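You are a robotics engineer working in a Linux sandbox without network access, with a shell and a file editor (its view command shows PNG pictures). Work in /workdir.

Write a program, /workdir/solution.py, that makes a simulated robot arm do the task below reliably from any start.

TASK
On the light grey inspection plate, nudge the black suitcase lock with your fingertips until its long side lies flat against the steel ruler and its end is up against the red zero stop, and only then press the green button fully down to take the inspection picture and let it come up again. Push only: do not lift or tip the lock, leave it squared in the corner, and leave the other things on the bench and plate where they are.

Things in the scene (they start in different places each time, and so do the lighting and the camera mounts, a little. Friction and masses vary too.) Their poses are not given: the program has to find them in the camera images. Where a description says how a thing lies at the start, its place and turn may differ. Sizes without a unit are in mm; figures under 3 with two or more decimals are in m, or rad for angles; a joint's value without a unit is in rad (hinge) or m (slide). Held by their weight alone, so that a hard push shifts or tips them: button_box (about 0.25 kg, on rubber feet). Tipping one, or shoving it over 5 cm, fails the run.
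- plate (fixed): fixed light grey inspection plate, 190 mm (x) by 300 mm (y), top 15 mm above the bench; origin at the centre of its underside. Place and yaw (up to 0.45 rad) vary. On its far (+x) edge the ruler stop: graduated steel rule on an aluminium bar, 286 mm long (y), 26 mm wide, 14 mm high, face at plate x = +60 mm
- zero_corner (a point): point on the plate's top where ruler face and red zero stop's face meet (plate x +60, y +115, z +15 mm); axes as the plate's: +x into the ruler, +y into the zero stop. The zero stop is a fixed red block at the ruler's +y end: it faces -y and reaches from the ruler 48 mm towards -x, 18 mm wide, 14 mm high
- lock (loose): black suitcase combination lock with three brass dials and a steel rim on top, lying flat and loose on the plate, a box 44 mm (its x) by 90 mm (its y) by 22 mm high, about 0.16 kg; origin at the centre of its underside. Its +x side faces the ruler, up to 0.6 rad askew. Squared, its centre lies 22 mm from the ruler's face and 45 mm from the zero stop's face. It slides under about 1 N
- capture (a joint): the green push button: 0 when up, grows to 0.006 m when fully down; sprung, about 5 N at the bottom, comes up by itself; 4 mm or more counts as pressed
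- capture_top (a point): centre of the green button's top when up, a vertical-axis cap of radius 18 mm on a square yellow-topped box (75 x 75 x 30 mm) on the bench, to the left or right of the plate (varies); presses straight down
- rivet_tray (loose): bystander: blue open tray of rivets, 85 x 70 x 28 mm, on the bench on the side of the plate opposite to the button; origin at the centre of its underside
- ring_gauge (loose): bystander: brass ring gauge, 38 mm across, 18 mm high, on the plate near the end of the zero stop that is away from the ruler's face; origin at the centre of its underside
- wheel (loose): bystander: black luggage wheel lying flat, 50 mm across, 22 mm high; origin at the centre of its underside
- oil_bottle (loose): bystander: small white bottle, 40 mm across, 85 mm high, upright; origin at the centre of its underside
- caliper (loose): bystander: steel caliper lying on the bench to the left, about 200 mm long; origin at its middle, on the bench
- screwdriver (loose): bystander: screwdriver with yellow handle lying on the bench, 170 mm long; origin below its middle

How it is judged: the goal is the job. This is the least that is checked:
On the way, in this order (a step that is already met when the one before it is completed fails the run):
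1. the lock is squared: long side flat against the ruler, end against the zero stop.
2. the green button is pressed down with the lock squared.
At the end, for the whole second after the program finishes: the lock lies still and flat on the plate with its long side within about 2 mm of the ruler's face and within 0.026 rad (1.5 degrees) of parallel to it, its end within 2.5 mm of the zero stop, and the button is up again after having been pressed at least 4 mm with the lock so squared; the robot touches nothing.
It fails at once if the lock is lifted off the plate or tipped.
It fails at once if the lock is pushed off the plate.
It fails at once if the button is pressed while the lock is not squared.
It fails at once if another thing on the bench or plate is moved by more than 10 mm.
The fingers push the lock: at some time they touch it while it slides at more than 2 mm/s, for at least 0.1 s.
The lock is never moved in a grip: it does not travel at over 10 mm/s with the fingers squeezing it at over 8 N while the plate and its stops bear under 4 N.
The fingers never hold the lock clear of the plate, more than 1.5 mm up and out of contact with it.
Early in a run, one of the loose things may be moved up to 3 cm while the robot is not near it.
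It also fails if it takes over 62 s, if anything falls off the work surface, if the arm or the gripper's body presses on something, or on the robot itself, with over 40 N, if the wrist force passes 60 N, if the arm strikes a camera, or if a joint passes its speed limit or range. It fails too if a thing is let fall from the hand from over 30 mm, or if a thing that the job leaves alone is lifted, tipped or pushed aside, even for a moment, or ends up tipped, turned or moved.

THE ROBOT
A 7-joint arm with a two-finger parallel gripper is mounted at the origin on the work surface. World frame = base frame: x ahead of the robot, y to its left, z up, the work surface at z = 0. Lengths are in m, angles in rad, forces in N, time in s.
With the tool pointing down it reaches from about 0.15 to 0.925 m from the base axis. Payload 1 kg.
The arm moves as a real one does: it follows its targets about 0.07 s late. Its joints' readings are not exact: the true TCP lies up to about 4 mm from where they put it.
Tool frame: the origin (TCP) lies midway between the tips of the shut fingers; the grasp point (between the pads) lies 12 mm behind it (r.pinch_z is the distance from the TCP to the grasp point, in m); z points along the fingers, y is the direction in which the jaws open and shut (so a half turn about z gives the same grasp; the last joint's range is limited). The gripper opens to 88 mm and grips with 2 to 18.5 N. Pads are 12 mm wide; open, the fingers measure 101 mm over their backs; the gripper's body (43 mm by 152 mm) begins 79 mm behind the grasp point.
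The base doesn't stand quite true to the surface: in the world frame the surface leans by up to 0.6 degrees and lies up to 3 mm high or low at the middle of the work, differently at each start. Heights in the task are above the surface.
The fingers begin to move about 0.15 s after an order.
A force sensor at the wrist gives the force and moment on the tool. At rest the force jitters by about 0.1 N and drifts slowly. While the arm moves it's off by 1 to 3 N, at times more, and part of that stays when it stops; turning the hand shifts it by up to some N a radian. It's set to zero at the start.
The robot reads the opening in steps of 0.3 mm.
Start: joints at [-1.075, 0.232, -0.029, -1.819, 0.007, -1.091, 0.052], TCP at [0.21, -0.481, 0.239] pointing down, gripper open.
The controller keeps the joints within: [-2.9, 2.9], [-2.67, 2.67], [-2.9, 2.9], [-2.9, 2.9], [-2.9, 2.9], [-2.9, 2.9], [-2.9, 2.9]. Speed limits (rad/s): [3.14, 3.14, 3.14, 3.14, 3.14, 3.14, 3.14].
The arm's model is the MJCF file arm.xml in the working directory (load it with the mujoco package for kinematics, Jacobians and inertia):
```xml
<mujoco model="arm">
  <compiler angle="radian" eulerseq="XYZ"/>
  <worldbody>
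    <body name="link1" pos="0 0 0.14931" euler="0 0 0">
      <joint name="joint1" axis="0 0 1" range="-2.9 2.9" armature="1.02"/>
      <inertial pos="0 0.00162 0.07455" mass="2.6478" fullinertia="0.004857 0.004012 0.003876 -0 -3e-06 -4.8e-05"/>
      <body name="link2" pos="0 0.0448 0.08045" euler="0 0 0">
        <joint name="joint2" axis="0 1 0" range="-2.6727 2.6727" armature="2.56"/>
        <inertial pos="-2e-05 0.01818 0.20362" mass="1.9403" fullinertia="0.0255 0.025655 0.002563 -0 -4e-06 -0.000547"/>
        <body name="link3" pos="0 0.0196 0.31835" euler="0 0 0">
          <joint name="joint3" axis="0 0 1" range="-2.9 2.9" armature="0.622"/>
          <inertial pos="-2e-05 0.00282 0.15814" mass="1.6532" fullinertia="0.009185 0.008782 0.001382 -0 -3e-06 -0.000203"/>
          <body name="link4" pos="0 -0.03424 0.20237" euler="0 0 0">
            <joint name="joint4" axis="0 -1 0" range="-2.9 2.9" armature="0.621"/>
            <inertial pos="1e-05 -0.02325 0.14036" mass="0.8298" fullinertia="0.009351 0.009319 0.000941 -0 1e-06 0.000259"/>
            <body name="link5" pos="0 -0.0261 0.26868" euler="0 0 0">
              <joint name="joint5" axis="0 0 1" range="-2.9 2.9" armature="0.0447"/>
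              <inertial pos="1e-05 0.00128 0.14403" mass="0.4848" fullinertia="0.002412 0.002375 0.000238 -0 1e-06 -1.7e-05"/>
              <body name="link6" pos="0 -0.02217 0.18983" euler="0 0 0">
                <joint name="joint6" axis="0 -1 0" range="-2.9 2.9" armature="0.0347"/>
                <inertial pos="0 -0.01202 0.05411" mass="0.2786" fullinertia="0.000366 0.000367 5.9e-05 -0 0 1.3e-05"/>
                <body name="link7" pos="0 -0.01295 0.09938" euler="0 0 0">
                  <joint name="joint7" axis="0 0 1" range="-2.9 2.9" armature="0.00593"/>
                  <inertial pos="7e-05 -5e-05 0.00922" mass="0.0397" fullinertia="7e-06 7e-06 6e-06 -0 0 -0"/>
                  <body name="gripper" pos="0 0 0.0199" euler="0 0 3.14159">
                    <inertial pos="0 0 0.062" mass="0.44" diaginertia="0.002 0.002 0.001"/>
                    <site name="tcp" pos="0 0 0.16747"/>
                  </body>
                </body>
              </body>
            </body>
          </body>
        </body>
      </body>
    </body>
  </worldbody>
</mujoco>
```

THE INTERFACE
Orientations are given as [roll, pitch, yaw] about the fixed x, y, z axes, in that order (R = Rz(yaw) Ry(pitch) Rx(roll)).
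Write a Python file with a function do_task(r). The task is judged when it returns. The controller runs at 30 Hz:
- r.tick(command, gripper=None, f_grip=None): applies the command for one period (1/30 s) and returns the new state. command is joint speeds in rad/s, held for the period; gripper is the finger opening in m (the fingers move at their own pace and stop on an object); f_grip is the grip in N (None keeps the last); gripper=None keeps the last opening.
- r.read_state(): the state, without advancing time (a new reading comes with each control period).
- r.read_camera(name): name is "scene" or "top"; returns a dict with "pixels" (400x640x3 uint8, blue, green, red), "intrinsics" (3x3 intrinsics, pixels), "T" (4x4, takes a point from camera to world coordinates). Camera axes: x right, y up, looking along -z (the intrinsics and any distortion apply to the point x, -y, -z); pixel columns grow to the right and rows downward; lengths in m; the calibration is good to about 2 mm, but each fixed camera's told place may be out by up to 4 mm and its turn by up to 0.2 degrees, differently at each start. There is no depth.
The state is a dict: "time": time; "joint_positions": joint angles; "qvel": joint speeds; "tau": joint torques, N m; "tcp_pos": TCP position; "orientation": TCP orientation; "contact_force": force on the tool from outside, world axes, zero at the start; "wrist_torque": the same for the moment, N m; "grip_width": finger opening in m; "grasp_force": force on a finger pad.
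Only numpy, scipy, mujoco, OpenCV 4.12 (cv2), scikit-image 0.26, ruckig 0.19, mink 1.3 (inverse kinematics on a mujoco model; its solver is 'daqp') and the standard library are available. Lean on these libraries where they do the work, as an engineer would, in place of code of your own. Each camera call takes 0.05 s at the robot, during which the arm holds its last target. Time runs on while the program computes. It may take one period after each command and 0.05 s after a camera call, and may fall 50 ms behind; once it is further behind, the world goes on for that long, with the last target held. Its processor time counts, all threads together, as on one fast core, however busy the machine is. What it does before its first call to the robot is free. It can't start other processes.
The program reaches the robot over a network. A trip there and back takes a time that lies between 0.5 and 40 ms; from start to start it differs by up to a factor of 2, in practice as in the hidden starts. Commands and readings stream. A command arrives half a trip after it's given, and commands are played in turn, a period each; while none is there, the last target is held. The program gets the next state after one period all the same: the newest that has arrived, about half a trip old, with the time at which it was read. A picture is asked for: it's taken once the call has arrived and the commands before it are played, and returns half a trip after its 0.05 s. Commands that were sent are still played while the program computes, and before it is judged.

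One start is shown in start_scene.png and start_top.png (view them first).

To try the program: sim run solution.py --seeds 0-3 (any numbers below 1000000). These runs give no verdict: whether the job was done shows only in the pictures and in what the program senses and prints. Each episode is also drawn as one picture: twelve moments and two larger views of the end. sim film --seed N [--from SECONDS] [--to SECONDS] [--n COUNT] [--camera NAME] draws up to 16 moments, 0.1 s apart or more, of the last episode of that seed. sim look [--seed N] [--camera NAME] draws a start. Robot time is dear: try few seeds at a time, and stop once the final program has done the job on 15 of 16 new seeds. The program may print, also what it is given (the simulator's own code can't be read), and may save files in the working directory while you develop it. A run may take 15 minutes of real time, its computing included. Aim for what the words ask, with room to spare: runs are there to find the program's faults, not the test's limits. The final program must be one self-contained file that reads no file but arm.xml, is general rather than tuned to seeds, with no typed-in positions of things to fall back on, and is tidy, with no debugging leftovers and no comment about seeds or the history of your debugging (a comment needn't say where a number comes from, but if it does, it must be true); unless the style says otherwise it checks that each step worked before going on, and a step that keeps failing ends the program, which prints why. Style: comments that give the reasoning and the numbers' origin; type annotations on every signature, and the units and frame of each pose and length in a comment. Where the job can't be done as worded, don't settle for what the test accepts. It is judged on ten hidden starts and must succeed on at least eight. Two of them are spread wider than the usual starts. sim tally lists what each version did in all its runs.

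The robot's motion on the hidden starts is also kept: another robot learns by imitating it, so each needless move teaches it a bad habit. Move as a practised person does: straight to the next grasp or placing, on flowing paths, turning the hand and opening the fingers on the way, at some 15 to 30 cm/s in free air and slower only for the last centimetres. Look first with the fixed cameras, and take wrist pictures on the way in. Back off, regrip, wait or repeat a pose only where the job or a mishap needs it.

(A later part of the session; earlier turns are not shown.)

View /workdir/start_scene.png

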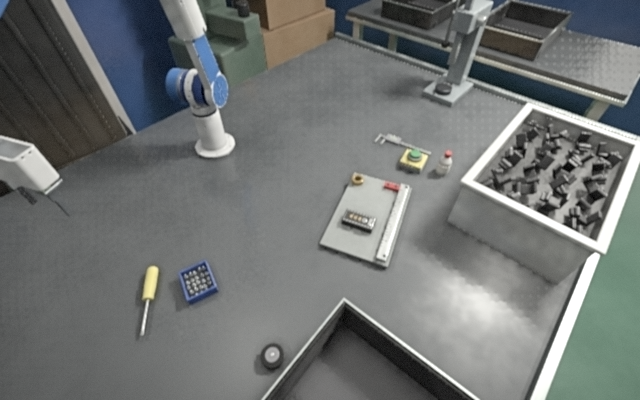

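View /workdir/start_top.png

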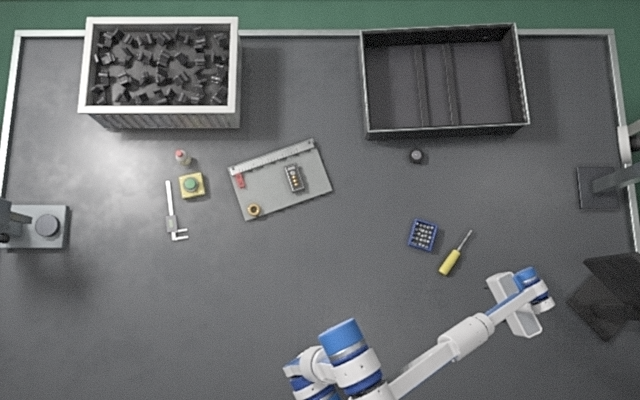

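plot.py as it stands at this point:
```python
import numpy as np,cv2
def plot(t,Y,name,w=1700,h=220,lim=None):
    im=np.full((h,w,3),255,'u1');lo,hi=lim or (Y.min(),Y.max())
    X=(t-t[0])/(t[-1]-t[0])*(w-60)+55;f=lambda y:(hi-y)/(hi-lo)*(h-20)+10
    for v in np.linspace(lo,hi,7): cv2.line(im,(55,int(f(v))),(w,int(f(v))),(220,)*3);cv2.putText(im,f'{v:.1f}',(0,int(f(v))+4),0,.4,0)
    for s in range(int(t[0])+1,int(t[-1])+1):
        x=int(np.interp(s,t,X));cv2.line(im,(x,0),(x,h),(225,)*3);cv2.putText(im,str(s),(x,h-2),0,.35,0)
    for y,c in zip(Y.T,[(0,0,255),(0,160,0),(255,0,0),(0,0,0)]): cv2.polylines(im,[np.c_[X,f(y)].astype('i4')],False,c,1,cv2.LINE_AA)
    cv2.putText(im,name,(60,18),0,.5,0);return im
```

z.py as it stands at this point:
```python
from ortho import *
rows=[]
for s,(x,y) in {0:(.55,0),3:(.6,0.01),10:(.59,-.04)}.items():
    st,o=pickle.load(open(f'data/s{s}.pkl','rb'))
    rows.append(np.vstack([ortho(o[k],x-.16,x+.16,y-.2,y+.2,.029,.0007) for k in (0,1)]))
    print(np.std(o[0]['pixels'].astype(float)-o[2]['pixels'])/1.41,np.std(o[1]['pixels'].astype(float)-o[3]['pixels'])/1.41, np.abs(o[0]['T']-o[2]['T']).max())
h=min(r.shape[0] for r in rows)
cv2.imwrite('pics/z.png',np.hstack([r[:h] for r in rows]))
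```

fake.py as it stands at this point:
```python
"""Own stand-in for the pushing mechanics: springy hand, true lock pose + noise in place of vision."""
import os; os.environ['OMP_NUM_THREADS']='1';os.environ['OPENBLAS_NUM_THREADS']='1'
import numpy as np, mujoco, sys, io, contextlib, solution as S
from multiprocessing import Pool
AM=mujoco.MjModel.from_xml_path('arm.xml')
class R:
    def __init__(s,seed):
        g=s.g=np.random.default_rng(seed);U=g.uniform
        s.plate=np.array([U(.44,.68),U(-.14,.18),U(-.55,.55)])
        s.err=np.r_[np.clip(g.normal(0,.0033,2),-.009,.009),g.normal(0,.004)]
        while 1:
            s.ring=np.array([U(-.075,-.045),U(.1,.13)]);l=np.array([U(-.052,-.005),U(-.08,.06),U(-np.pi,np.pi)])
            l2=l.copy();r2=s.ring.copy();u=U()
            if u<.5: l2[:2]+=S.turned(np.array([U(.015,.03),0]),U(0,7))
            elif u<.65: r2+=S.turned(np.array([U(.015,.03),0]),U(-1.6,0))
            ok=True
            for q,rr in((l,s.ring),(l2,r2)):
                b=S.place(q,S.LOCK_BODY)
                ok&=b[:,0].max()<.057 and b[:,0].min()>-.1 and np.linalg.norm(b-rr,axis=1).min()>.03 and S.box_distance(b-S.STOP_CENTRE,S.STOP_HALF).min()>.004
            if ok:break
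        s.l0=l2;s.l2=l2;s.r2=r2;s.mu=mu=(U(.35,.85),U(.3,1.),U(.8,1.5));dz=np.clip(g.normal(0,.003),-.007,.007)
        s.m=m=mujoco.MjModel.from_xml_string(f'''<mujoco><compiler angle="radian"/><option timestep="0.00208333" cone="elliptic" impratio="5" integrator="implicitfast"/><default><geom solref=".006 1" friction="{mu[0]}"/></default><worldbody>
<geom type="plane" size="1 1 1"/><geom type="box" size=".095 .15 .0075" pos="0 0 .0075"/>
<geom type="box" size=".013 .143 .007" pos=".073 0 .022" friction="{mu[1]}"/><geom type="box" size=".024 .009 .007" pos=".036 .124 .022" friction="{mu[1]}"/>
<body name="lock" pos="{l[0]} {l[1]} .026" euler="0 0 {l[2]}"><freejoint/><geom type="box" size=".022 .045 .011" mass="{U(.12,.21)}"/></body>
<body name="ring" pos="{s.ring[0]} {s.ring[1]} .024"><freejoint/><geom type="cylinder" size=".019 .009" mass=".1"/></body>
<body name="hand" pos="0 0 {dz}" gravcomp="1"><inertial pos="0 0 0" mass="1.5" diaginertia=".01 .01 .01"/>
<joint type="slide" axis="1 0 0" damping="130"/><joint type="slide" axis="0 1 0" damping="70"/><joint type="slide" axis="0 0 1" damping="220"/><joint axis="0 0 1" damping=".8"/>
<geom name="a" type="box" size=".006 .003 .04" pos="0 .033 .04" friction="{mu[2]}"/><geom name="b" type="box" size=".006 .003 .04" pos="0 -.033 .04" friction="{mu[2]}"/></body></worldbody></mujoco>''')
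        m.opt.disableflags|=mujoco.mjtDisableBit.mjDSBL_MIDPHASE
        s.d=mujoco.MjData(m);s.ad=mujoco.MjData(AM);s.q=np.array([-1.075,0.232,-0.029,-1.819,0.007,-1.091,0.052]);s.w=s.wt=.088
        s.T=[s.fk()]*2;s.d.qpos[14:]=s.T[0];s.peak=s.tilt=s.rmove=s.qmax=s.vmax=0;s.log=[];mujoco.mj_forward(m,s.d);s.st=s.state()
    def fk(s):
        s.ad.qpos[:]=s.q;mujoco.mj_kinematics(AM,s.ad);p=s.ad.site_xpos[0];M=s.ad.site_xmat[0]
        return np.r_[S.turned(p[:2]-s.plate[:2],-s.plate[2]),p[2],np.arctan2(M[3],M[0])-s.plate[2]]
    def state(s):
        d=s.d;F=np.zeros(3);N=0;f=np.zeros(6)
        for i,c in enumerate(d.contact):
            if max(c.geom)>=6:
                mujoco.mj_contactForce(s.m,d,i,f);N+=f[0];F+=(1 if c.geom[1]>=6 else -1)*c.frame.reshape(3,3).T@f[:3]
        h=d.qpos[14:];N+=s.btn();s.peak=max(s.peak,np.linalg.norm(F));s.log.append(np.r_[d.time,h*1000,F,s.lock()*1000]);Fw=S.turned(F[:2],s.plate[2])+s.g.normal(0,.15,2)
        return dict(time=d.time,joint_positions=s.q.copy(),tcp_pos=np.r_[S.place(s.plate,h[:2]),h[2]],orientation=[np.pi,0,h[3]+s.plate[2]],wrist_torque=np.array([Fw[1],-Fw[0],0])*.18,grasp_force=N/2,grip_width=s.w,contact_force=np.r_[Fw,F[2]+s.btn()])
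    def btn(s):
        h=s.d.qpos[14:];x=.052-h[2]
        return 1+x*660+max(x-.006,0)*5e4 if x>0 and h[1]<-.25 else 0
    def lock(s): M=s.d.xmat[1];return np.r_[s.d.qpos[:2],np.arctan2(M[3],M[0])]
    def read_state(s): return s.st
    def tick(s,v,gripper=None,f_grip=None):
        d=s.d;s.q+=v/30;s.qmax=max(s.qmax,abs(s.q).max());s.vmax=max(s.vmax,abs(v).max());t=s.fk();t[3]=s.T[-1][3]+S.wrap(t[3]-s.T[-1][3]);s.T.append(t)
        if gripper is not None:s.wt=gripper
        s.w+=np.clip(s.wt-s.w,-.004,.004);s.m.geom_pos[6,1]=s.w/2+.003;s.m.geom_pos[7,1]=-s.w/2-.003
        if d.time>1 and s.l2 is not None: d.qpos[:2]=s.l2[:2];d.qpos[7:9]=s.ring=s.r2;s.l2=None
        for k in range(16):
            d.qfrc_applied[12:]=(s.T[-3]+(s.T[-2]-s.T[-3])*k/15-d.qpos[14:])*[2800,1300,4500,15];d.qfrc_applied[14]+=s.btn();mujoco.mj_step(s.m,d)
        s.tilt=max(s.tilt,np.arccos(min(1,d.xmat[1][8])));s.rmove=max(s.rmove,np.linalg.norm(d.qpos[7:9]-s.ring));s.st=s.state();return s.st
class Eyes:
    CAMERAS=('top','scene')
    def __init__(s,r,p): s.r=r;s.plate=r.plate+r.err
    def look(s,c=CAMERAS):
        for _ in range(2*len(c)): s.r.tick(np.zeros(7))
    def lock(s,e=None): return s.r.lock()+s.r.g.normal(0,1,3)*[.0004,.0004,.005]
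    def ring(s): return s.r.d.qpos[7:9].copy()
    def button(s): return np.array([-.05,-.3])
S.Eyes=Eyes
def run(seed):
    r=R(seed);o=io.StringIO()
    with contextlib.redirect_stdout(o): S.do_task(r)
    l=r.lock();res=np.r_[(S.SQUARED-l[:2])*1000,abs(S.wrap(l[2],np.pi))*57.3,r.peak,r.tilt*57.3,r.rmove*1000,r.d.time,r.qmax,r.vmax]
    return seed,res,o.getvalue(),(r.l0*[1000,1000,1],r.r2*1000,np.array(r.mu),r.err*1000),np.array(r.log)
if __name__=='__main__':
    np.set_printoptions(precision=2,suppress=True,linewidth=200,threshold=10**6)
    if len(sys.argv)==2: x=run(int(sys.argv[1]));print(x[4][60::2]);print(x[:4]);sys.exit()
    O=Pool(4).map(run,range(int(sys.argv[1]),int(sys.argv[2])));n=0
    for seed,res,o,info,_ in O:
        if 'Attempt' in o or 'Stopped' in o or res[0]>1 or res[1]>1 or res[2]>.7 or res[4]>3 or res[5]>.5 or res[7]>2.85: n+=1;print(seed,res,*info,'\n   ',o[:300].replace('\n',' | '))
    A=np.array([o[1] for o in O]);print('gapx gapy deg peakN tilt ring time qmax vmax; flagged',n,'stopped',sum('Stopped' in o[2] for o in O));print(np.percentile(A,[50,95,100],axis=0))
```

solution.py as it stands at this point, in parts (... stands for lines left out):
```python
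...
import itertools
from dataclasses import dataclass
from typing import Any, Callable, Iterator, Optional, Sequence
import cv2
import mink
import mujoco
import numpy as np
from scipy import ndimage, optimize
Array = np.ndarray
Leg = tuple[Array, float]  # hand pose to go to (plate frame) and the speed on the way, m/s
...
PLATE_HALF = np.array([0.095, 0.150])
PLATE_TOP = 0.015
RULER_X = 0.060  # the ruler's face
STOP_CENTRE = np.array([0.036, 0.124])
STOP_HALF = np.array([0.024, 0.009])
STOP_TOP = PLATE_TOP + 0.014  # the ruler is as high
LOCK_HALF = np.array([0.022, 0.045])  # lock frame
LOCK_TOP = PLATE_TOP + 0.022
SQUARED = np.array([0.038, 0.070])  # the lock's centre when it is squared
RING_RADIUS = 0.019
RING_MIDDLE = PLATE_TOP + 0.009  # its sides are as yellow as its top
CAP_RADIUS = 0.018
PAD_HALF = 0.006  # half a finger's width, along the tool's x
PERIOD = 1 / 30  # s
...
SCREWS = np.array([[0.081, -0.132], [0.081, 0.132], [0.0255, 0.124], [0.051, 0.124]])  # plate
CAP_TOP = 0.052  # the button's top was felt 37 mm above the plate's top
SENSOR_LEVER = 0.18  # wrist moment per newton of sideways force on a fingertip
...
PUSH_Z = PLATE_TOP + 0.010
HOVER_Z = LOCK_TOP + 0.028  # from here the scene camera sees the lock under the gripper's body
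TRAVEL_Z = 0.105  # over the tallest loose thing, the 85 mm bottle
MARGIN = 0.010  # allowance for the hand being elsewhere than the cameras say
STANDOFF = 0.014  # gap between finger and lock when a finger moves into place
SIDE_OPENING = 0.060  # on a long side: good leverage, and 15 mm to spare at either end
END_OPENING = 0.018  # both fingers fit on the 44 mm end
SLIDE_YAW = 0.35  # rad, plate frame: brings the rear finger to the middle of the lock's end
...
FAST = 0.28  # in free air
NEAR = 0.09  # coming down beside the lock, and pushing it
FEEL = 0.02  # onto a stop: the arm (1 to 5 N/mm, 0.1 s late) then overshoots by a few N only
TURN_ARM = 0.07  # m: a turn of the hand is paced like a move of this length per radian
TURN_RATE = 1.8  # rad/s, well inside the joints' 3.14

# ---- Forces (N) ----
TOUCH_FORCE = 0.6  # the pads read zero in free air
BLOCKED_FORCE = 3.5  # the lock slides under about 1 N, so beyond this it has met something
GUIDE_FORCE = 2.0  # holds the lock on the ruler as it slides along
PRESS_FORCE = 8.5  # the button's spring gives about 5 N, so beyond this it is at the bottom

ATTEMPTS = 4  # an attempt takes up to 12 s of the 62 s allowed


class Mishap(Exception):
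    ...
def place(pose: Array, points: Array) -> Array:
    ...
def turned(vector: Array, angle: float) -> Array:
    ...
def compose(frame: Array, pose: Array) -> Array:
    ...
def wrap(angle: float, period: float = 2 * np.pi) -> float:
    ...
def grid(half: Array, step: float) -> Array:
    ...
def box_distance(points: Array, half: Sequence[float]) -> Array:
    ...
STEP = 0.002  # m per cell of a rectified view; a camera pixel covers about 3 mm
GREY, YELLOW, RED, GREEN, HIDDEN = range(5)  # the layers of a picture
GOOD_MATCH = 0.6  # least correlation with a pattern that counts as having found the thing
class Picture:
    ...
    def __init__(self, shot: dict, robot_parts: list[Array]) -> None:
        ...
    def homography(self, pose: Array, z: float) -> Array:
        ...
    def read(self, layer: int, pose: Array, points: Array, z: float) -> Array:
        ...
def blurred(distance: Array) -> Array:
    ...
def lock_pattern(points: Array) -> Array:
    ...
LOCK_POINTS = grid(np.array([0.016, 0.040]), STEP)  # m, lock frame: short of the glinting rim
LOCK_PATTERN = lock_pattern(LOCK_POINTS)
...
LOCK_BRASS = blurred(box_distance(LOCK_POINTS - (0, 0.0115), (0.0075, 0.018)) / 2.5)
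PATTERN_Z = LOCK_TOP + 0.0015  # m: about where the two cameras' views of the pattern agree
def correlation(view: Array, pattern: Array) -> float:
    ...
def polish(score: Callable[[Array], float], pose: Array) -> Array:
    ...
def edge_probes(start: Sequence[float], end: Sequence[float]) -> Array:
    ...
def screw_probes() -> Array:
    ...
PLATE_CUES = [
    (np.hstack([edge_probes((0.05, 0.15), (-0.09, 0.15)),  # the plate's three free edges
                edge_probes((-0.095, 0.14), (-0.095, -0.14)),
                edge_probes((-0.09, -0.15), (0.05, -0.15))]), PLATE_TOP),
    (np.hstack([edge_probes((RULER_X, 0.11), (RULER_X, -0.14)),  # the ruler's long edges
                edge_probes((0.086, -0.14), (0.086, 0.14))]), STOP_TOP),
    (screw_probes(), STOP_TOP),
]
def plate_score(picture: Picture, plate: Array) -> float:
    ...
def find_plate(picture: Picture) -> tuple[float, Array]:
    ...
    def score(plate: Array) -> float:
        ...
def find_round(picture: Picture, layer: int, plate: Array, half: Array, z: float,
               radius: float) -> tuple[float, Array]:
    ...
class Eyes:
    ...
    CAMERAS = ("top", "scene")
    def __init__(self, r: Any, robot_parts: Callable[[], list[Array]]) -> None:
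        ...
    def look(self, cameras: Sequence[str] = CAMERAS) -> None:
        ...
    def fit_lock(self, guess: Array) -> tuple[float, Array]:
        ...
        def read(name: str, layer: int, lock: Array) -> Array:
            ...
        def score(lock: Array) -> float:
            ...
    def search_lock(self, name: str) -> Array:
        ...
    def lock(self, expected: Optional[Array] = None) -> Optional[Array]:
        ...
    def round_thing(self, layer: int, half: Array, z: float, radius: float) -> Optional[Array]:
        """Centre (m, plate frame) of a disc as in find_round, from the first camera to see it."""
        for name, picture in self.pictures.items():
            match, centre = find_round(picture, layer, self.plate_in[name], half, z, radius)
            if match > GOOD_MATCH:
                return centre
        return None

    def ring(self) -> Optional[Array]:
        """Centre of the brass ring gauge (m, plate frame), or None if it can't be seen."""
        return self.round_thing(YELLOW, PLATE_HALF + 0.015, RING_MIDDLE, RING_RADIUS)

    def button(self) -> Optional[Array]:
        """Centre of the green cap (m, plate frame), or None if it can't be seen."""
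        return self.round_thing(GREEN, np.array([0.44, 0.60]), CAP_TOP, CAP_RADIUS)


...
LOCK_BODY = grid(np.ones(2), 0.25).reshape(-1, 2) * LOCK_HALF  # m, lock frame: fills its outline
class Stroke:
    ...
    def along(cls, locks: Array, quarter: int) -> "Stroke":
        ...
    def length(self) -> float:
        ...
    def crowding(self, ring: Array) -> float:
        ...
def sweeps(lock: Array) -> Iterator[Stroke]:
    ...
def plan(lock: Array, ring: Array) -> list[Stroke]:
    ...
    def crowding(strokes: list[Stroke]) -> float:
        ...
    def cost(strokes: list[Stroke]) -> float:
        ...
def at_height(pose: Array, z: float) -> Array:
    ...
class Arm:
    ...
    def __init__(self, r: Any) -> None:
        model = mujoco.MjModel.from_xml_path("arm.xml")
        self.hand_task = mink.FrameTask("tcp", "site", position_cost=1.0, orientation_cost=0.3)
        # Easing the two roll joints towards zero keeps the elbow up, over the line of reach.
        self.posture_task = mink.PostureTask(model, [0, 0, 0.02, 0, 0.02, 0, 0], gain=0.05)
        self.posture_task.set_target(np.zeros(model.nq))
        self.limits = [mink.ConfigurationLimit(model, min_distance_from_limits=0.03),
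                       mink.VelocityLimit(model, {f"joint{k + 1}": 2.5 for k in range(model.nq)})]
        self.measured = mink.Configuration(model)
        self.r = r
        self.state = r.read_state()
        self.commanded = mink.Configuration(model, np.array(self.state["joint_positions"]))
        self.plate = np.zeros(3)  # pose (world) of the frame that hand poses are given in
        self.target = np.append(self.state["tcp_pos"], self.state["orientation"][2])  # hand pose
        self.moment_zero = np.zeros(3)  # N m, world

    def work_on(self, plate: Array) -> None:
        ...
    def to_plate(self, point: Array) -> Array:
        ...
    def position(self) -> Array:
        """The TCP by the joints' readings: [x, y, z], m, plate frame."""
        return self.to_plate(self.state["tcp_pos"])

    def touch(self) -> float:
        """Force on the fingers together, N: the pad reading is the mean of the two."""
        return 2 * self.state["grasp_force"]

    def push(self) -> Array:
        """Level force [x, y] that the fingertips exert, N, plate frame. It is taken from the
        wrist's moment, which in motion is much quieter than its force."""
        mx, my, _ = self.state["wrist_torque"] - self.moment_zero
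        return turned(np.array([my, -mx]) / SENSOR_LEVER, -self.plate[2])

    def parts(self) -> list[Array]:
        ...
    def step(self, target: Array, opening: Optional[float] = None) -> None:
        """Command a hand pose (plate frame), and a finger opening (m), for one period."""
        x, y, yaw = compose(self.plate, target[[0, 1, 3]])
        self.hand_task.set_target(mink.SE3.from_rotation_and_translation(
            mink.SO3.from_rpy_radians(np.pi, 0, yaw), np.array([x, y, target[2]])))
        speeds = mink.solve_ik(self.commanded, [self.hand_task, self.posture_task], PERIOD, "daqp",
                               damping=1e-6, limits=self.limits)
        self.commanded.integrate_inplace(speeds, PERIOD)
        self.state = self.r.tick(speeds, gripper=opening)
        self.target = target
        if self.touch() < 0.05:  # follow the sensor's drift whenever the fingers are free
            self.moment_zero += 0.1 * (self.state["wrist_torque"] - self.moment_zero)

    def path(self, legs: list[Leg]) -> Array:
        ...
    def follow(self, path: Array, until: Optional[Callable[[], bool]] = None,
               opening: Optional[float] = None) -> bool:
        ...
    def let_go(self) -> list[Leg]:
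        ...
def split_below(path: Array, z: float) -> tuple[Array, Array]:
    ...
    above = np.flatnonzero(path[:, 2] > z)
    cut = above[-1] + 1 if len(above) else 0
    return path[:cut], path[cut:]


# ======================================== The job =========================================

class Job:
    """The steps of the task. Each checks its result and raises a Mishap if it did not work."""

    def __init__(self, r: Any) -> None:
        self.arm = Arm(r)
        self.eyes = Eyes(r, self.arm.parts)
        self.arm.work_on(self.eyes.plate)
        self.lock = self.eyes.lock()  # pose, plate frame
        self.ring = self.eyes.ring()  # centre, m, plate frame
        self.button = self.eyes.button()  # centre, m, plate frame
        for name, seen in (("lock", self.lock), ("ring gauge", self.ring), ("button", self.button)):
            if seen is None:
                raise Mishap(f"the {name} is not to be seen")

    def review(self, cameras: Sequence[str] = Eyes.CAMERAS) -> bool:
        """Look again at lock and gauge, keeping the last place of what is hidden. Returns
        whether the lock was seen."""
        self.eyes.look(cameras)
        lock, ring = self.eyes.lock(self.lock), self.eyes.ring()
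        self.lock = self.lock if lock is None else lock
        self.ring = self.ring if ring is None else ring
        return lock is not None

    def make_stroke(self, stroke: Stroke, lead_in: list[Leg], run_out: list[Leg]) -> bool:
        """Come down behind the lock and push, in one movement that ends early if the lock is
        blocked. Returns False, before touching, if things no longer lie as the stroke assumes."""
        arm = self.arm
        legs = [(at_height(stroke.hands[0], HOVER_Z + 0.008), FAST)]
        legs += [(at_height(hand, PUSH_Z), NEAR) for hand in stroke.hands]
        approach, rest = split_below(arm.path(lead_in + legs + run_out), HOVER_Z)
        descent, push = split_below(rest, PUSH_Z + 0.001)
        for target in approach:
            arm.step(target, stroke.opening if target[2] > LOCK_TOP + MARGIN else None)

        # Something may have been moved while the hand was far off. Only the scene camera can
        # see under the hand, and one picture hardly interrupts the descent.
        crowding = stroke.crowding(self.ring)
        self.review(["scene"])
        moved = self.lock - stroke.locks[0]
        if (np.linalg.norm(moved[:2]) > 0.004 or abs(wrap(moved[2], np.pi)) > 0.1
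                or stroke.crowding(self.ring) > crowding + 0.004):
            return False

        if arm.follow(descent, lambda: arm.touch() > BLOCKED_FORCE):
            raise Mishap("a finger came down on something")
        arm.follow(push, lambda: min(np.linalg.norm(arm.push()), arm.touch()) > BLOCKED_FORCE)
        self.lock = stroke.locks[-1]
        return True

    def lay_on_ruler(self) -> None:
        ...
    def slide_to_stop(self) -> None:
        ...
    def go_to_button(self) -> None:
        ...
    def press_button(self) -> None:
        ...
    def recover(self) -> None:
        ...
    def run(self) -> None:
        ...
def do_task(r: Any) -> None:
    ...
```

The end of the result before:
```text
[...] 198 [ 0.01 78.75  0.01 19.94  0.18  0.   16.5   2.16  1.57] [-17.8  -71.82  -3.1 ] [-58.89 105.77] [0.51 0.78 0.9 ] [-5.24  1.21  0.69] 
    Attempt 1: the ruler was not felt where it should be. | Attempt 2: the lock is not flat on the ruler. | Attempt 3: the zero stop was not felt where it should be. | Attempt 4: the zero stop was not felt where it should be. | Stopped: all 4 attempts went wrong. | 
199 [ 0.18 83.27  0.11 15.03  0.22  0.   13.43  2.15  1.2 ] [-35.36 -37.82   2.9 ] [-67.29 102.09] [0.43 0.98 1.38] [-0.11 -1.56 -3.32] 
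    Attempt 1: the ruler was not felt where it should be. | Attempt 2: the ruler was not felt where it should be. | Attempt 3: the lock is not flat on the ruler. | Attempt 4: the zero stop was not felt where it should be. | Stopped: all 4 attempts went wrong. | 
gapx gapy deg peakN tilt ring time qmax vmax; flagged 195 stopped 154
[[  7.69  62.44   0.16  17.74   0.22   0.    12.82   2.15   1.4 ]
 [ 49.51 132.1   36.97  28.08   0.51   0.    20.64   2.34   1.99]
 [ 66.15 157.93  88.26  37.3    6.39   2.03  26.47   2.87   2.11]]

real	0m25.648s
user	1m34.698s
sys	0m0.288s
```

```bash
cd /workdir; cat > tail.txt <<'E'


_do=do_task
def do_task(r):
    import pickle,hashlib
    log=[];pics=[];J=[]
    class W:
        def read_state(s): return r.read_state()
        def read_camera(s,n):
            c=r.read_camera(n);pics.append((n,r.read_state(),c));return c
        def tick(s,*a,**k): return r.tick(*a,**k)
    st=Arm.step;rv=Job.review
    def step(s,t,o=None):
        st(s,t,o);log.append(np.r_[s.state['time'],t,s.position(),s.push(),s.touch(),s.state['contact_force'],s.state['grip_width'],s.state['qvel']])
    def review(s,*a):
        l=s.lock.copy();g=s.ring.copy();x=rv(s,*a);print('  t=%.2f'%s.arm.state['time'],x,(l*1000).round(1),'->',(s.lock*1000).round(1),((s.ring-g)*1000).round());return x
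    Arm.step=step;Job.review=review
    try:_do(W())
    finally:
        h=hashlib.md5(pics[0][2]['T'].tobytes()).hexdigest()[:6];print('id',h)
        pickle.dump((np.array(log),pics),open(f'data/r_{h}.pkl','wb'))
E
cat > dev.sh <<'E'
cat solution.py tail.txt > dev.py; sim run dev.py --seeds "$@" > d.log; grep -v '^  printed\|    id ' d.log | sed 's/(forces.*limit)//'
python - <<'P'
import re,os
for s,h in re.findall(r'seed (\d+):.*?id (\w{6})',open('d.log').read(),re.S): os.rename(f'data/r_{h}.pkl',f'data/run{s}.pkl')
P
E
cat > pl.py <<'E'
from plot import *;import sys,pickle
o=[]
for s in sys.argv[1:]:
    L,_=pickle.load(open(f'data/run{s}.pkl','rb'));t=L[:,0]
    o+=[plot(t,np.gradient(L[:,5:8],axis=0)/np.maximum(np.gradient(t),.01)[:,None]*1000,s+' v meas',lim=(-150,150)),plot(t,np.c_[L[:,8:10],L[:,13],L[:,10]],'push x,y Fz touch',lim=(-3,15),h=280)]
cv2.imwrite('pics/z.png',np.vstack(o))
E
bash dev.sh 3-4; python pl.py 3 4
```

View /workdir/pics/z.png

```text
seed 3: ran (12.77 s, 0.13 s of it while the program computed)
  peaks : {'wrist_N': 11.22, 'joint_speed': 0.39}
      t=2.64 True [ -17.1   -5.  3862.6] -> [ -17.1   -5.1 3841.4] [ 0. -2.]
      t=4.76 True [  38.    33.2 3141.6] -> [  37.    32.5 3151.9] [ 92. -80.]
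      t=9.44 True [  38.    70.  3151.9] -> [  38.2   70.7 3133.1] [-92.  82.]
    Lock squared: -0.2 mm from the ruler, -0.7 mm from the zero stop, -0.5 degrees askew.
    Button pressed 6.5 mm with 8.9 N, and released.
seed 4: ran (13.27 s, 0.14 s of it while the program computed)
  peaks : {'wrist_N': 12.73, 'joint_speed': 0.36}
      t=2.38 True [-48.2 -63.2 302.3] -> [-49.5 -63.3 291.6] [-2.  0.]
      t=4.90 True [ 38.  -22.9   0. ] -> [ 37.3 -26.1  17.9] [0. 0.]
      t=10.18 True [38.  70.  17.9] -> [38.2 70.   5. ] [2. 0.]
    Lock squared: -0.2 mm from the ruler, -0.0 mm from the zero stop, 0.3 degrees askew.
    Button pressed 6.6 mm with 9.9 N, and released.
seed 3 drawn, picture: /workdir/pics/film_23_3.png
seed 4 drawn, picture: /workdir/pics/film_23_4.png
2 run
```

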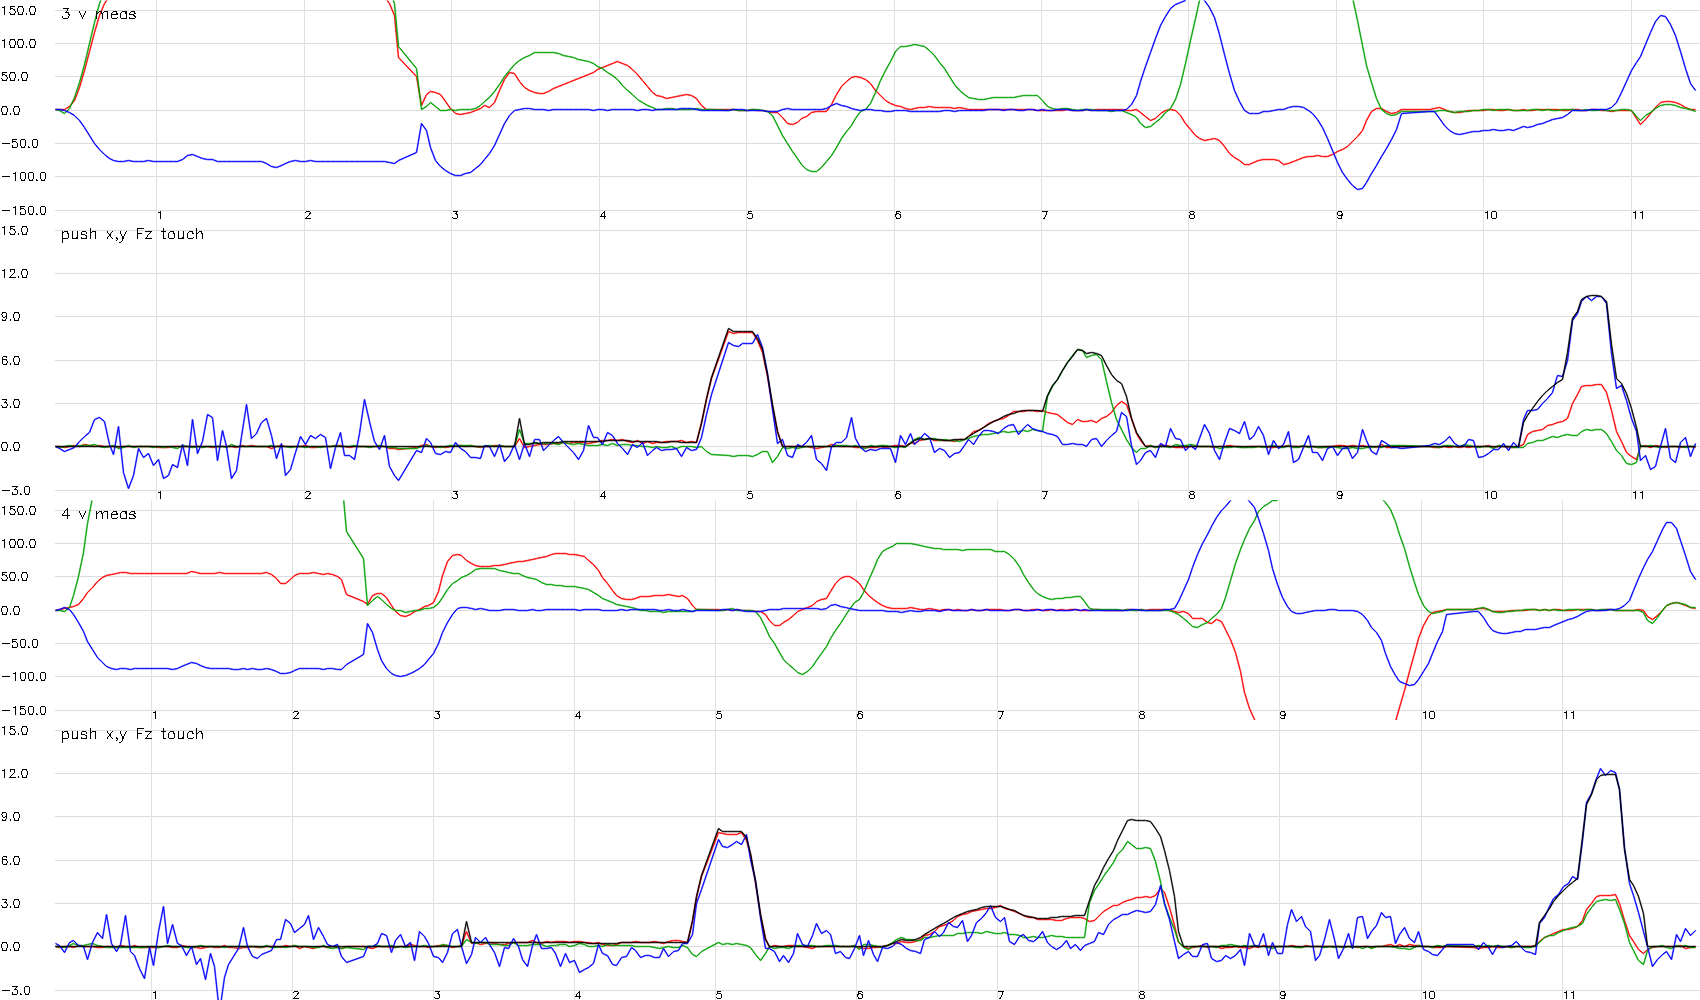

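View /workdir/pics/film_23_3.png

```bash
cd /workdir; python - <<'E'
s=open('solution.py').read()
def rep(a,b):
    global s
    assert a in s,a
    s=s.replace(a,b)
rep('''        self.moment_zero = np.zeros(3)  # N m, world
''','''        self.moment_zero = np.zeros(3)  # N m, world
        self.last_unloaded = self.state["time"]  # s: the latest reading under BLOCKED_FORCE
''')
rep('''    def push(self) -> Array:''','''    def blocked(self) -> bool:
        """Whether the fingers have met something firm. It takes two readings running, since the
        tap of meeting the lock can show in one."""
        return self.state["time"] - self.last_unloaded > 1.5 * PERIOD

    def push(self) -> Array:''')
rep('''        if self.touch() < 0.05:''','''        if self.touch() < BLOCKED_FORCE:
            self.last_unloaded = self.state["time"]
        if self.touch() < 0.05:''')
rep("lambda: arm.touch() > BLOCKED_FORCE","arm.blocked")
rep("lambda: min(np.linalg.norm(arm.push()), arm.touch()) > BLOCKED_FORCE","arm.blocked")
rep("BLOCKED_FORCE = 3.5","BLOCKED_FORCE = 3.0")
rep('''    def ring(self) -> Optional[Array]:
        """Centre of the brass ring gauge (m, plate frame), or None if it can't be seen."""
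        return self.round_thing(YELLOW, PLATE_HALF + 0.015, RING_MIDDLE, RING_RADIUS)
''','''    def ring(self, lock: Array) -> Optional[Array]:
        """Centre of the brass ring gauge (m, plate frame), or None if it can't be seen. The
        lock's pose (plate frame) serves to tell its brass dials from the gauge."""
        centre = self.round_thing(YELLOW, PLATE_HALF + 0.025, RING_MIDDLE, RING_RADIUS)
        if centre is None or box_distance(turned(centre - lock[:2], -lock[2]), LOCK_HALF) < MARGIN:
            return None
        return centre
''')
rep('''        self.ring = self.eyes.ring()  # centre, m, plate frame
        self.button = self.eyes.button()  # centre, m, plate frame
        for name, seen in (("lock", self.lock), ("ring gauge", self.ring), ("button", self.button)):
            if seen is None:
                raise Mishap(f"the {name} is not to be seen")
''','''        self.ring = required(self.eyes.ring(self.lock), "ring gauge")  # centre, m, plate frame
        self.button = required(self.eyes.button(), "button")  # centre, m, plate frame
''')
rep("self.lock = self.eyes.lock()  #",'self.lock = required(self.eyes.lock(), "lock")  #')
rep('''class Job:''','''def required(sighting: Optional[Array], name: str) -> Array:
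    """Pass on the place of a thing that the job can't start without."""
    if sighting is None:
        raise Mishap(f"the {name} is not to be seen")
    return sighting


class Job:''')
rep('''        lock, ring = self.eyes.lock(self.lock), self.eyes.ring()
        self.lock = self.lock if lock is None else lock
''','''        lock = self.eyes.lock(self.lock)
        self.lock = self.lock if lock is None else lock
        ring = self.eyes.ring(self.lock)
''')
open('solution.py','w').write(s)
s=open('fake.py').read()
rep("def ring(s)","def ring(s,l)")
rep("U(.35,.85),U(.3,1.)","U(.15,.7),U(.15,.8)")
rep('''    def state(s):
        d=s.d;F=np.zeros(3);N=0;f=np.zeros(6)''','''    FN=np.zeros(4)
    def sense(s):
        d=s.d;F=np.zeros(3);N=0;f=np.zeros(6)''')
rep('''        h=d.qpos[14:];N+=''','''        s.FN=s.FN+.08*(np.r_[F,N]-s.FN)
    def state(s):
        d=s.d;F=s.FN[:3];N=s.FN[3]
        h=d.qpos[14:];N+=''')
rep("mujoco.mj_step(s.m,d)","mujoco.mj_step(s.m,d);s.sense()")
rep("n+=1;print(","n+=1;n<30 and print(")
open('fake.py','w').write(s)
E
python fake.py 0 200
```

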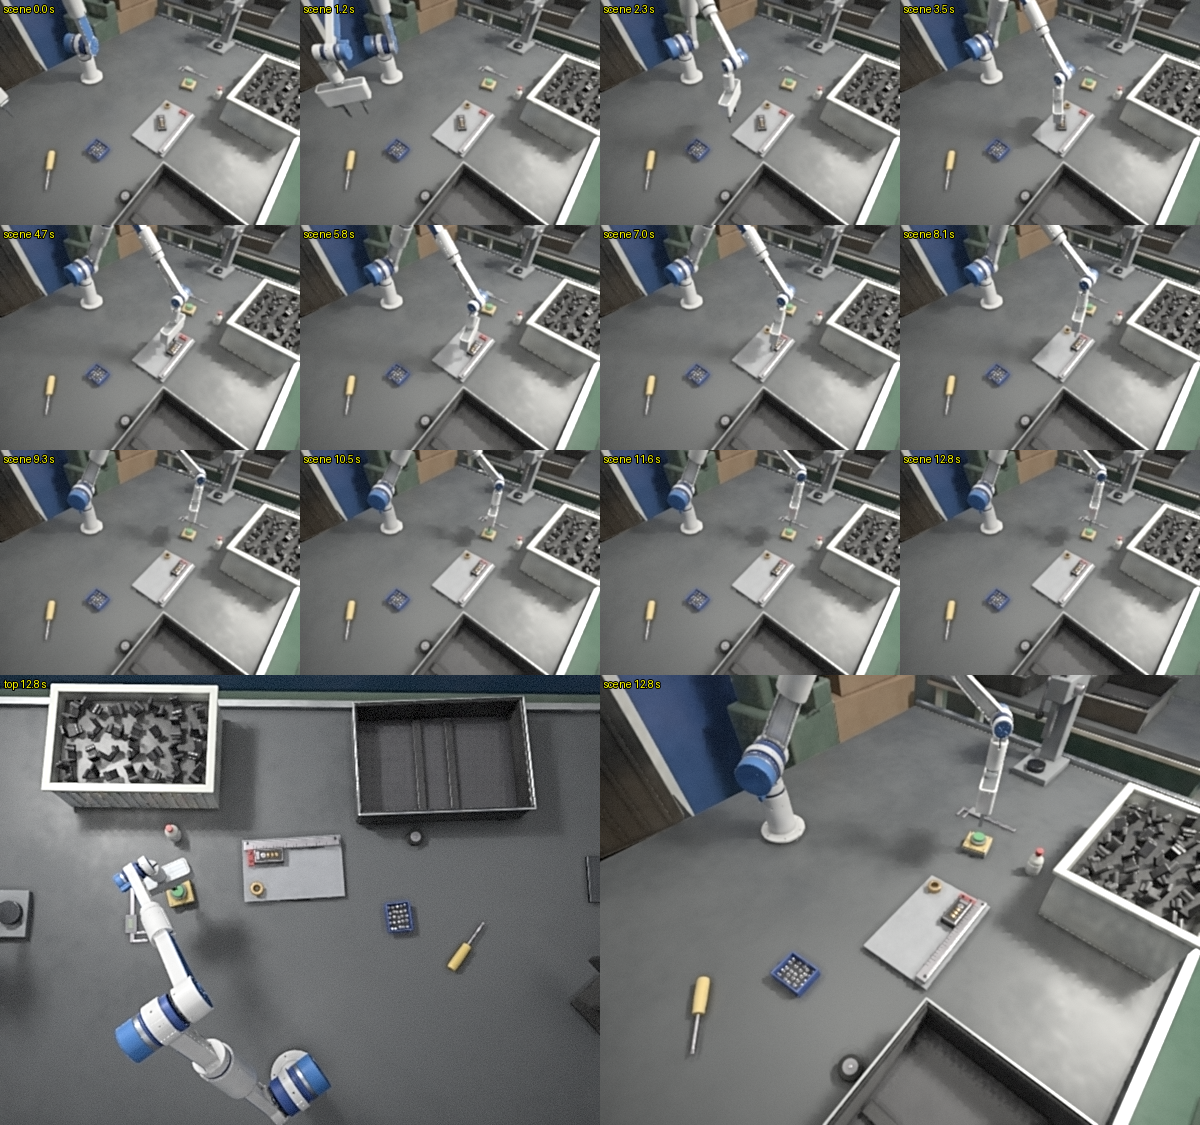

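```text
1 [ 0.04  0.02  0.04  8.55  0.19  0.   15.5   2.26  1.82] [-26.17 -76.14   1.59] [-31.35 105.65] [0.32 0.44 0.89] [-4.3   2.99  1.79] 
    Attempt 1: the lock is not flat on the ruler. | Lock squared: -0.5 mm from the ruler, 0.0 mm from the zero stop, 0.4 degrees askew. | Button pressed 6.5 mm with 9.0 N, and released. | 
2 [-0.   66.85  0.   40.38  1.47  0.   15.8   2.22  1.17] [-39.66  -9.44   0.39] [-69.36 101.65] [0.38 0.56 1.48] [-8.06  5.94  4.58] 
    Attempt 1: the lock is not flat on the ruler. | Attempt 2: the lock is not flat on the ruler. | Attempt 3: the lock is not flat on the ruler. | Attempt 4: the finger did not get behind the lock's end. | Stopped: all 4 attempts went wrong. | 
8 [ 0.25  0.12  0.31  8.03  0.45  0.   19.03  2.34  1.78] [-43.2    4.42  -1.63] [-61.86 111.18] [0.6  0.42 0.98] [-1.16 -7.63 -0.76] 
    Attempt 1: the lock is not flat on the ruler. | Lock squared: 1.0 mm from the ruler, -0.3 mm from the zero stop, -0.6 degrees askew. | Button pressed 6.5 mm with 9.0 N, and released. | 
10 [ 0.01  0.    0.01  9.4   0.24  0.   14.63  2.04  1.41] [-19.43  33.95   2.04] [-54.33 125.25] [0.6  0.76 0.9 ] [ 0.88 -0.82  0.51] 
    Attempt 1: the lock is not flat on the ruler. | Lock squared: -0.1 mm from the ruler, 0.5 mm from the zero stop, -0.1 degrees askew. | Button pressed 6.5 mm with 9.0 N, and released. | 
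12 [ 0.    0.    0.    9.32  0.31  0.   15.87  2.38  1.74] [-6.4  58.28 -1.52] [-62.49 113.61] [0.66 0.72 0.85] [ 2.39  5.34 -4.82] 
    Attempt 1: the lock is not flat on the ruler. | Lock squared: 0.1 mm from the ruler, -0.1 mm from the zero stop, 0.2 degrees askew. | Button pressed 6.5 mm with 9.0 N, and released. | 
14 [ 0.02  0.01  0.02  8.8   0.11  0.   20.4   2.05  1.98] [-19.52 -22.21   1.55] [-52.13 121.49] [0.37 0.48 0.96] [-9.   -1.17  4.99] 
    Attempt 1: the lock is not flat on the ruler. | Attempt 2: the lock is not flat on the ruler. | Lock squared: -0.2 mm from the ruler, -0.2 mm from the zero stop, -0.0 degrees askew. | Button pressed 6.5 mm with 9.0 N, and released. | 
15 [ 0.01  0.01  0.01  8.42  0.17  0.   15.4   2.16  1.41] [-30.52  56.63   1.77] [-53.44 110.36] [0.46 0.76 0.81] [-3.09  1.3  -2.1 ] 
    Attempt 1: the lock is not flat on the ruler. | Lock squared: -0.1 mm from the ruler, 0.1 mm from the zero stop, -0.2 degrees askew. | Button pressed 6.5 mm with 9.0 N, and released. | 
18 [66.42 84.07 84.83  6.57  0.18  0.   13.53  2.27  1.89] [-29.66 -62.86  -1.17] [-55.67 117.31] [0.65 0.73 1.46] [-3.66  6.65  3.7 ] 
    Attempt 1: the ruler was not felt where it should be. | Attempt 2: the ruler was not felt where it should be. | Attempt 3: the ruler was not felt where it should be. | Attempt 4: the ruler was not felt where it should be. | Stopped: all 4 attempts went wrong. | 
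25 [ 0.    0.    0.    9.33  0.15  0.   21.97  2.33  2.02] [-46.3  -48.39   1.68] [-45.27 123.61] [0.34 0.66 0.9 ] [-7.51  0.06  3.71] 
    Attempt 1: the lock did not come to where it can be swept to the ruler. | Attempt 2: the lock is not flat on the ruler. | Lock squared: 0.0 mm from the ruler, 0.4 mm from the zero stop, 0.3 degrees askew. | Button pressed 6.5 mm with 9.0 N, and released. | 
34 [ 0.01  0.    0.01  9.69  0.32  0.   14.17  2.87  1.7 ] [-27.51  54.98   2.58] [-48.58 126.99] [0.57 0.27 1.41] [ 1.59  2.12 -0.83] 
    Lock squared: -0.0 mm from the ruler, 0.3 mm from the zero stop, 0.1 degrees askew. | Button pressed 6.5 mm with 9.0 N, and released. | 
47 [ 0.02  0.01  0.02  8.98  0.18  0.   15.8   2.06  1.94] [-27.88 -54.91   1.57] [-68.99 125.73] [0.45 0.68 1.23] [-6.4  -4.65 -3.2 ] 
    Attempt 1: the lock is not flat on the ruler. | Lock squared: -0.2 mm from the ruler, 0.0 mm from the zero stop, 0.0 degrees askew. | Button pressed 6.5 mm with 9.0 N, and released. | 
52 [ 0.02  0.01  0.02  8.39  0.15  0.   16.5   2.12  1.89] [ -7.19 -28.19   1.67] [-45.52 101.93] [0.38 0.65 1.18] [-0.31  1.07  2.66] 
    Attempt 1: the lock is not flat on the ruler. | Lock squared: 0.5 mm from the ruler, -0.0 mm from the zero stop, 0.0 degrees askew. | Button pressed 6.5 mm with 9.0 N, and released. | 
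53 [ 0.12  0.06  0.14  8.2   0.13  0.   15.87  2.3   1.5 ] [-12.3    4.75  -1.31] [-50.42 120.75] [0.25 0.66 1.43] [-3.06 -3.75  2.05] 
    Attempt 1: the lock is not flat on the ruler. | Lock squared: 0.7 mm from the ruler, 0.6 mm from the zero stop, -0.4 degrees askew. | Button pressed 6.5 mm with 9.0 N, and released. | 
54 [46.46 19.58  9.16 21.22  0.    0.   25.53  2.47  1.86] [-8.46 50.42 -0.16] [-54.97 103.86] [0.23 0.26 1.34] [ 5.77 -1.7   5.18] 
    Attempt 1: there is no room to push the lock without disturbing something else. | Attempt 2: the lock did not come to where it can be swept to the ruler. | Attempt 3: the lock did not come to where it can be swept to the ruler. | Attempt 4: the lock did not come to where it can be swept to the ruler. | Stop
60 [ 0.01  0.01  0.01  7.86  0.26  0.   14.67  2.12  1.39] [-17.59 -52.56   1.12] [-45.95 129.75] [0.48 0.52 1.17] [-4.13 -4.21  4.3 ] 
    Attempt 1: the lock is not flat on the ruler. | Lock squared: 0.1 mm from the ruler, 0.3 mm from the zero stop, -0.2 degrees askew. | Button pressed 6.5 mm with 9.0 N, and released. | 
61 [ 0.11  0.05  0.13  8.28  0.17  0.   18.33  2.23  1.99] [-42.96  15.96   1.06] [-24.95 116.08] [0.28 0.45 0.85] [-3.49  3.5  -4.52] 
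    Attempt 1: the lock is not flat on the ruler. | Lock squared: 0.5 mm from the ruler, 0.0 mm from the zero stop, -0.3 degrees askew. | Button pressed 6.5 mm with 9.0 N, and released. | 
63 [ 0.06  0.03  0.07  8.82  0.16  0.   15.3   2.2   1.41] [ -7.8  -72.78   1.76] [-64.94 109.66] [0.23 0.49 0.99] [-0.29  4.07  4.28] 
    Attempt 1: the lock is not flat on the ruler. | Lock squared: -0.4 mm from the ruler, -0.0 mm from the zero stop, -0.4 degrees askew. | Button pressed 6.5 mm with 9.0 N, and released. | 
64 [ 0.02  0.01  0.02  7.37  0.33  0.   14.13  2.08  1.2 ] [-44.92 -75.27  -0.51] [-44.26  93.38] [0.68 0.51 1.15] [2.09 4.45 4.95] 
    Attempt 1: the ruler was not felt where it should be. | Lock squared: 0.8 mm from the ruler, 0.9 mm from the zero stop, 0.4 degrees askew. | Button pressed 6.5 mm with 9.0 N, and released. | 
66 [ 0.    0.    0.    8.62  0.31  0.   16.    2.28  1.42] [ 4.05 -4.88  1.57] [-72.22 119.95] [0.68 0.69 1.38] [-3.5  -4.38 -6.21] 
    Attempt 1: the ruler was not felt where it should be. | Lock squared: 0.6 mm from the ruler, 0.1 mm from the zero stop, -0.2 degrees askew. | Button pressed 6.5 mm with 9.0 N, and released. | 
67 [ 0.    0.    0.   11.09  0.32  0.   17.63  2.23  1.88] [-21.87  39.42  -1.74] [-65.75 110.66] [0.68 0.62 1.04] [-1.24  4.74  3.37] 
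    Attempt 1: the lock is not flat on the ruler. | Lock squared: -0.4 mm from the ruler, -0.9 mm from the zero stop, -0.0 degrees askew. | Button pressed 6.5 mm with 9.0 N, and released. | 
68 [ 0.01  0.    0.01  8.44  0.26  0.   14.2   2.13  1.32] [-23.23 -55.12  -2.11] [-71.09 115.78] [0.67 0.5  1.02] [0.05 4.36 3.23] 
    Attempt 1: the lock is not flat on the ruler. | Lock squared: -0.0 mm from the ruler, -0.1 mm from the zero stop, -0.0 degrees askew. | Button pressed 6.5 mm with 9.0 N, and released. | 
72 [ 0.    0.    0.    8.09  0.11  0.   18.4   1.96  1.67] [ 4.59 13.98  1.8 ] [-59.74 116.9 ] [0.57 0.51 0.84] [-5.57 -4.61 -3.83] 
    Attempt 1: the lock is not flat on the ruler. | Attempt 2: the lock is not flat on the ruler. | Lock squared: 0.0 mm from the ruler, -0.9 mm from the zero stop, -0.1 degrees askew. | Button pressed 6.5 mm with 9.0 N, and released. | 
77 [ 0.    0.    0.    7.4   0.31  0.   15.27  2.09  1.5 ] [-34.44  30.79   1.63] [-42.15  88.23] [0.63 0.79 1.3 ] [-5.31  2.18 -0.57] 
    Attempt 1: the ruler was not felt where it should be. | Lock squared: -0.0 mm from the ruler, 0.0 mm from the zero stop, -0.3 degrees askew. | Button pressed 6.5 mm with 9.0 N, and released. | 
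85 [ 0.01  0.    0.01  8.17  0.17  0.   14.    2.34  1.46] [-43.65  -6.44  -2.25] [-51.89 119.3 ] [0.68 0.28 1.02] [-3.04 -0.33  1.54] 
    Attempt 1: the lock is not flat on the ruler. | Lock squared: -0.2 mm from the ruler, 0.1 mm from the zero stop, 0.0 degrees askew. | Button pressed 6.5 mm with 9.0 N, and released. | 
86 [ 0.    0.    0.    9.52  0.2   0.   15.67  2.04  1.98] [-11.24  25.27  -1.84] [-46.23 118.68] [0.57 0.71 1.02] [ 2.39 -2.67  2.04] 
    Attempt 1: the ruler was not felt where it should be. | Lock squared: -0.0 mm from the ruler, 0.3 mm from the zero stop, -0.0 degrees askew. | Button pressed 6.5 mm with 9.0 N, and released. | 
92 [ 0.01  0.01  0.02  8.07  0.19  0.   15.07  1.97  1.17] [-44.21 -70.4   -2.19] [-73.95 100.08] [0.4  0.59 1.03] [-4.45 -1.37  4.4 ] 
    Attempt 1: the lock is not flat on the ruler. | Lock squared: 0.3 mm from the ruler, -1.1 mm from the zero stop, 0.0 degrees askew. | Button pressed 6.5 mm with 9.0 N, and released. | 
95 [ 0.01  0.    0.01  8.89  0.18  0.   14.97  2.17  1.44] [ -3.92 -37.67  -1.53] [-70.15 123.35] [0.35 0.68 1.19] [ 0.4  -1.71  5.62] 
    Attempt 1: the lock is not flat on the ruler. | Lock squared: -0.0 mm from the ruler, -0.5 mm from the zero stop, -0.0 degrees askew. | Button pressed 6.5 mm with 9.0 N, and released. | 
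96 [ 0.01  0.    0.01  9.66  0.5   0.   17.97  2.02  1.95] [-26.25 -49.06   1.98] [-72.22 128.84] [0.67 0.54 1.09] [-5.97 -1.37  6.61] 
    Attempt 1: the ruler was not felt where it should be. | Lock squared: -0.1 mm from the ruler, 0.0 mm from the zero stop, 0.2 degrees askew. | Button pressed 6.5 mm with 9.0 N, and released. | 
101 [ 0.05  0.02  0.05 12.74  0.16  0.   14.77  2.35  1.76] [ -6.26 -48.57   1.92] [-48.92 110.92] [0.41 0.17 1.43] [ 2.46 -1.02  1.47] 
    Attempt 1: the ruler was not felt where it should be. | Lock squared: -0.3 mm from the ruler, -0.1 mm from the zero stop, -0.4 degrees askew. | Button pressed 6.5 mm with 9.0 N, and released. | 
gapx gapy deg peakN tilt ring time qmax vmax; flagged 48 stopped 5
[[ 0.02  0.01  0.03  8.88  0.17  0.   12.13  2.15  1.35]
 [ 0.15  0.07  0.17 10.77  0.35  0.   17.65  2.34  1.97]
 [66.42 84.07 88.26 42.17  1.47  6.99 25.53  2.87  2.09]]
```

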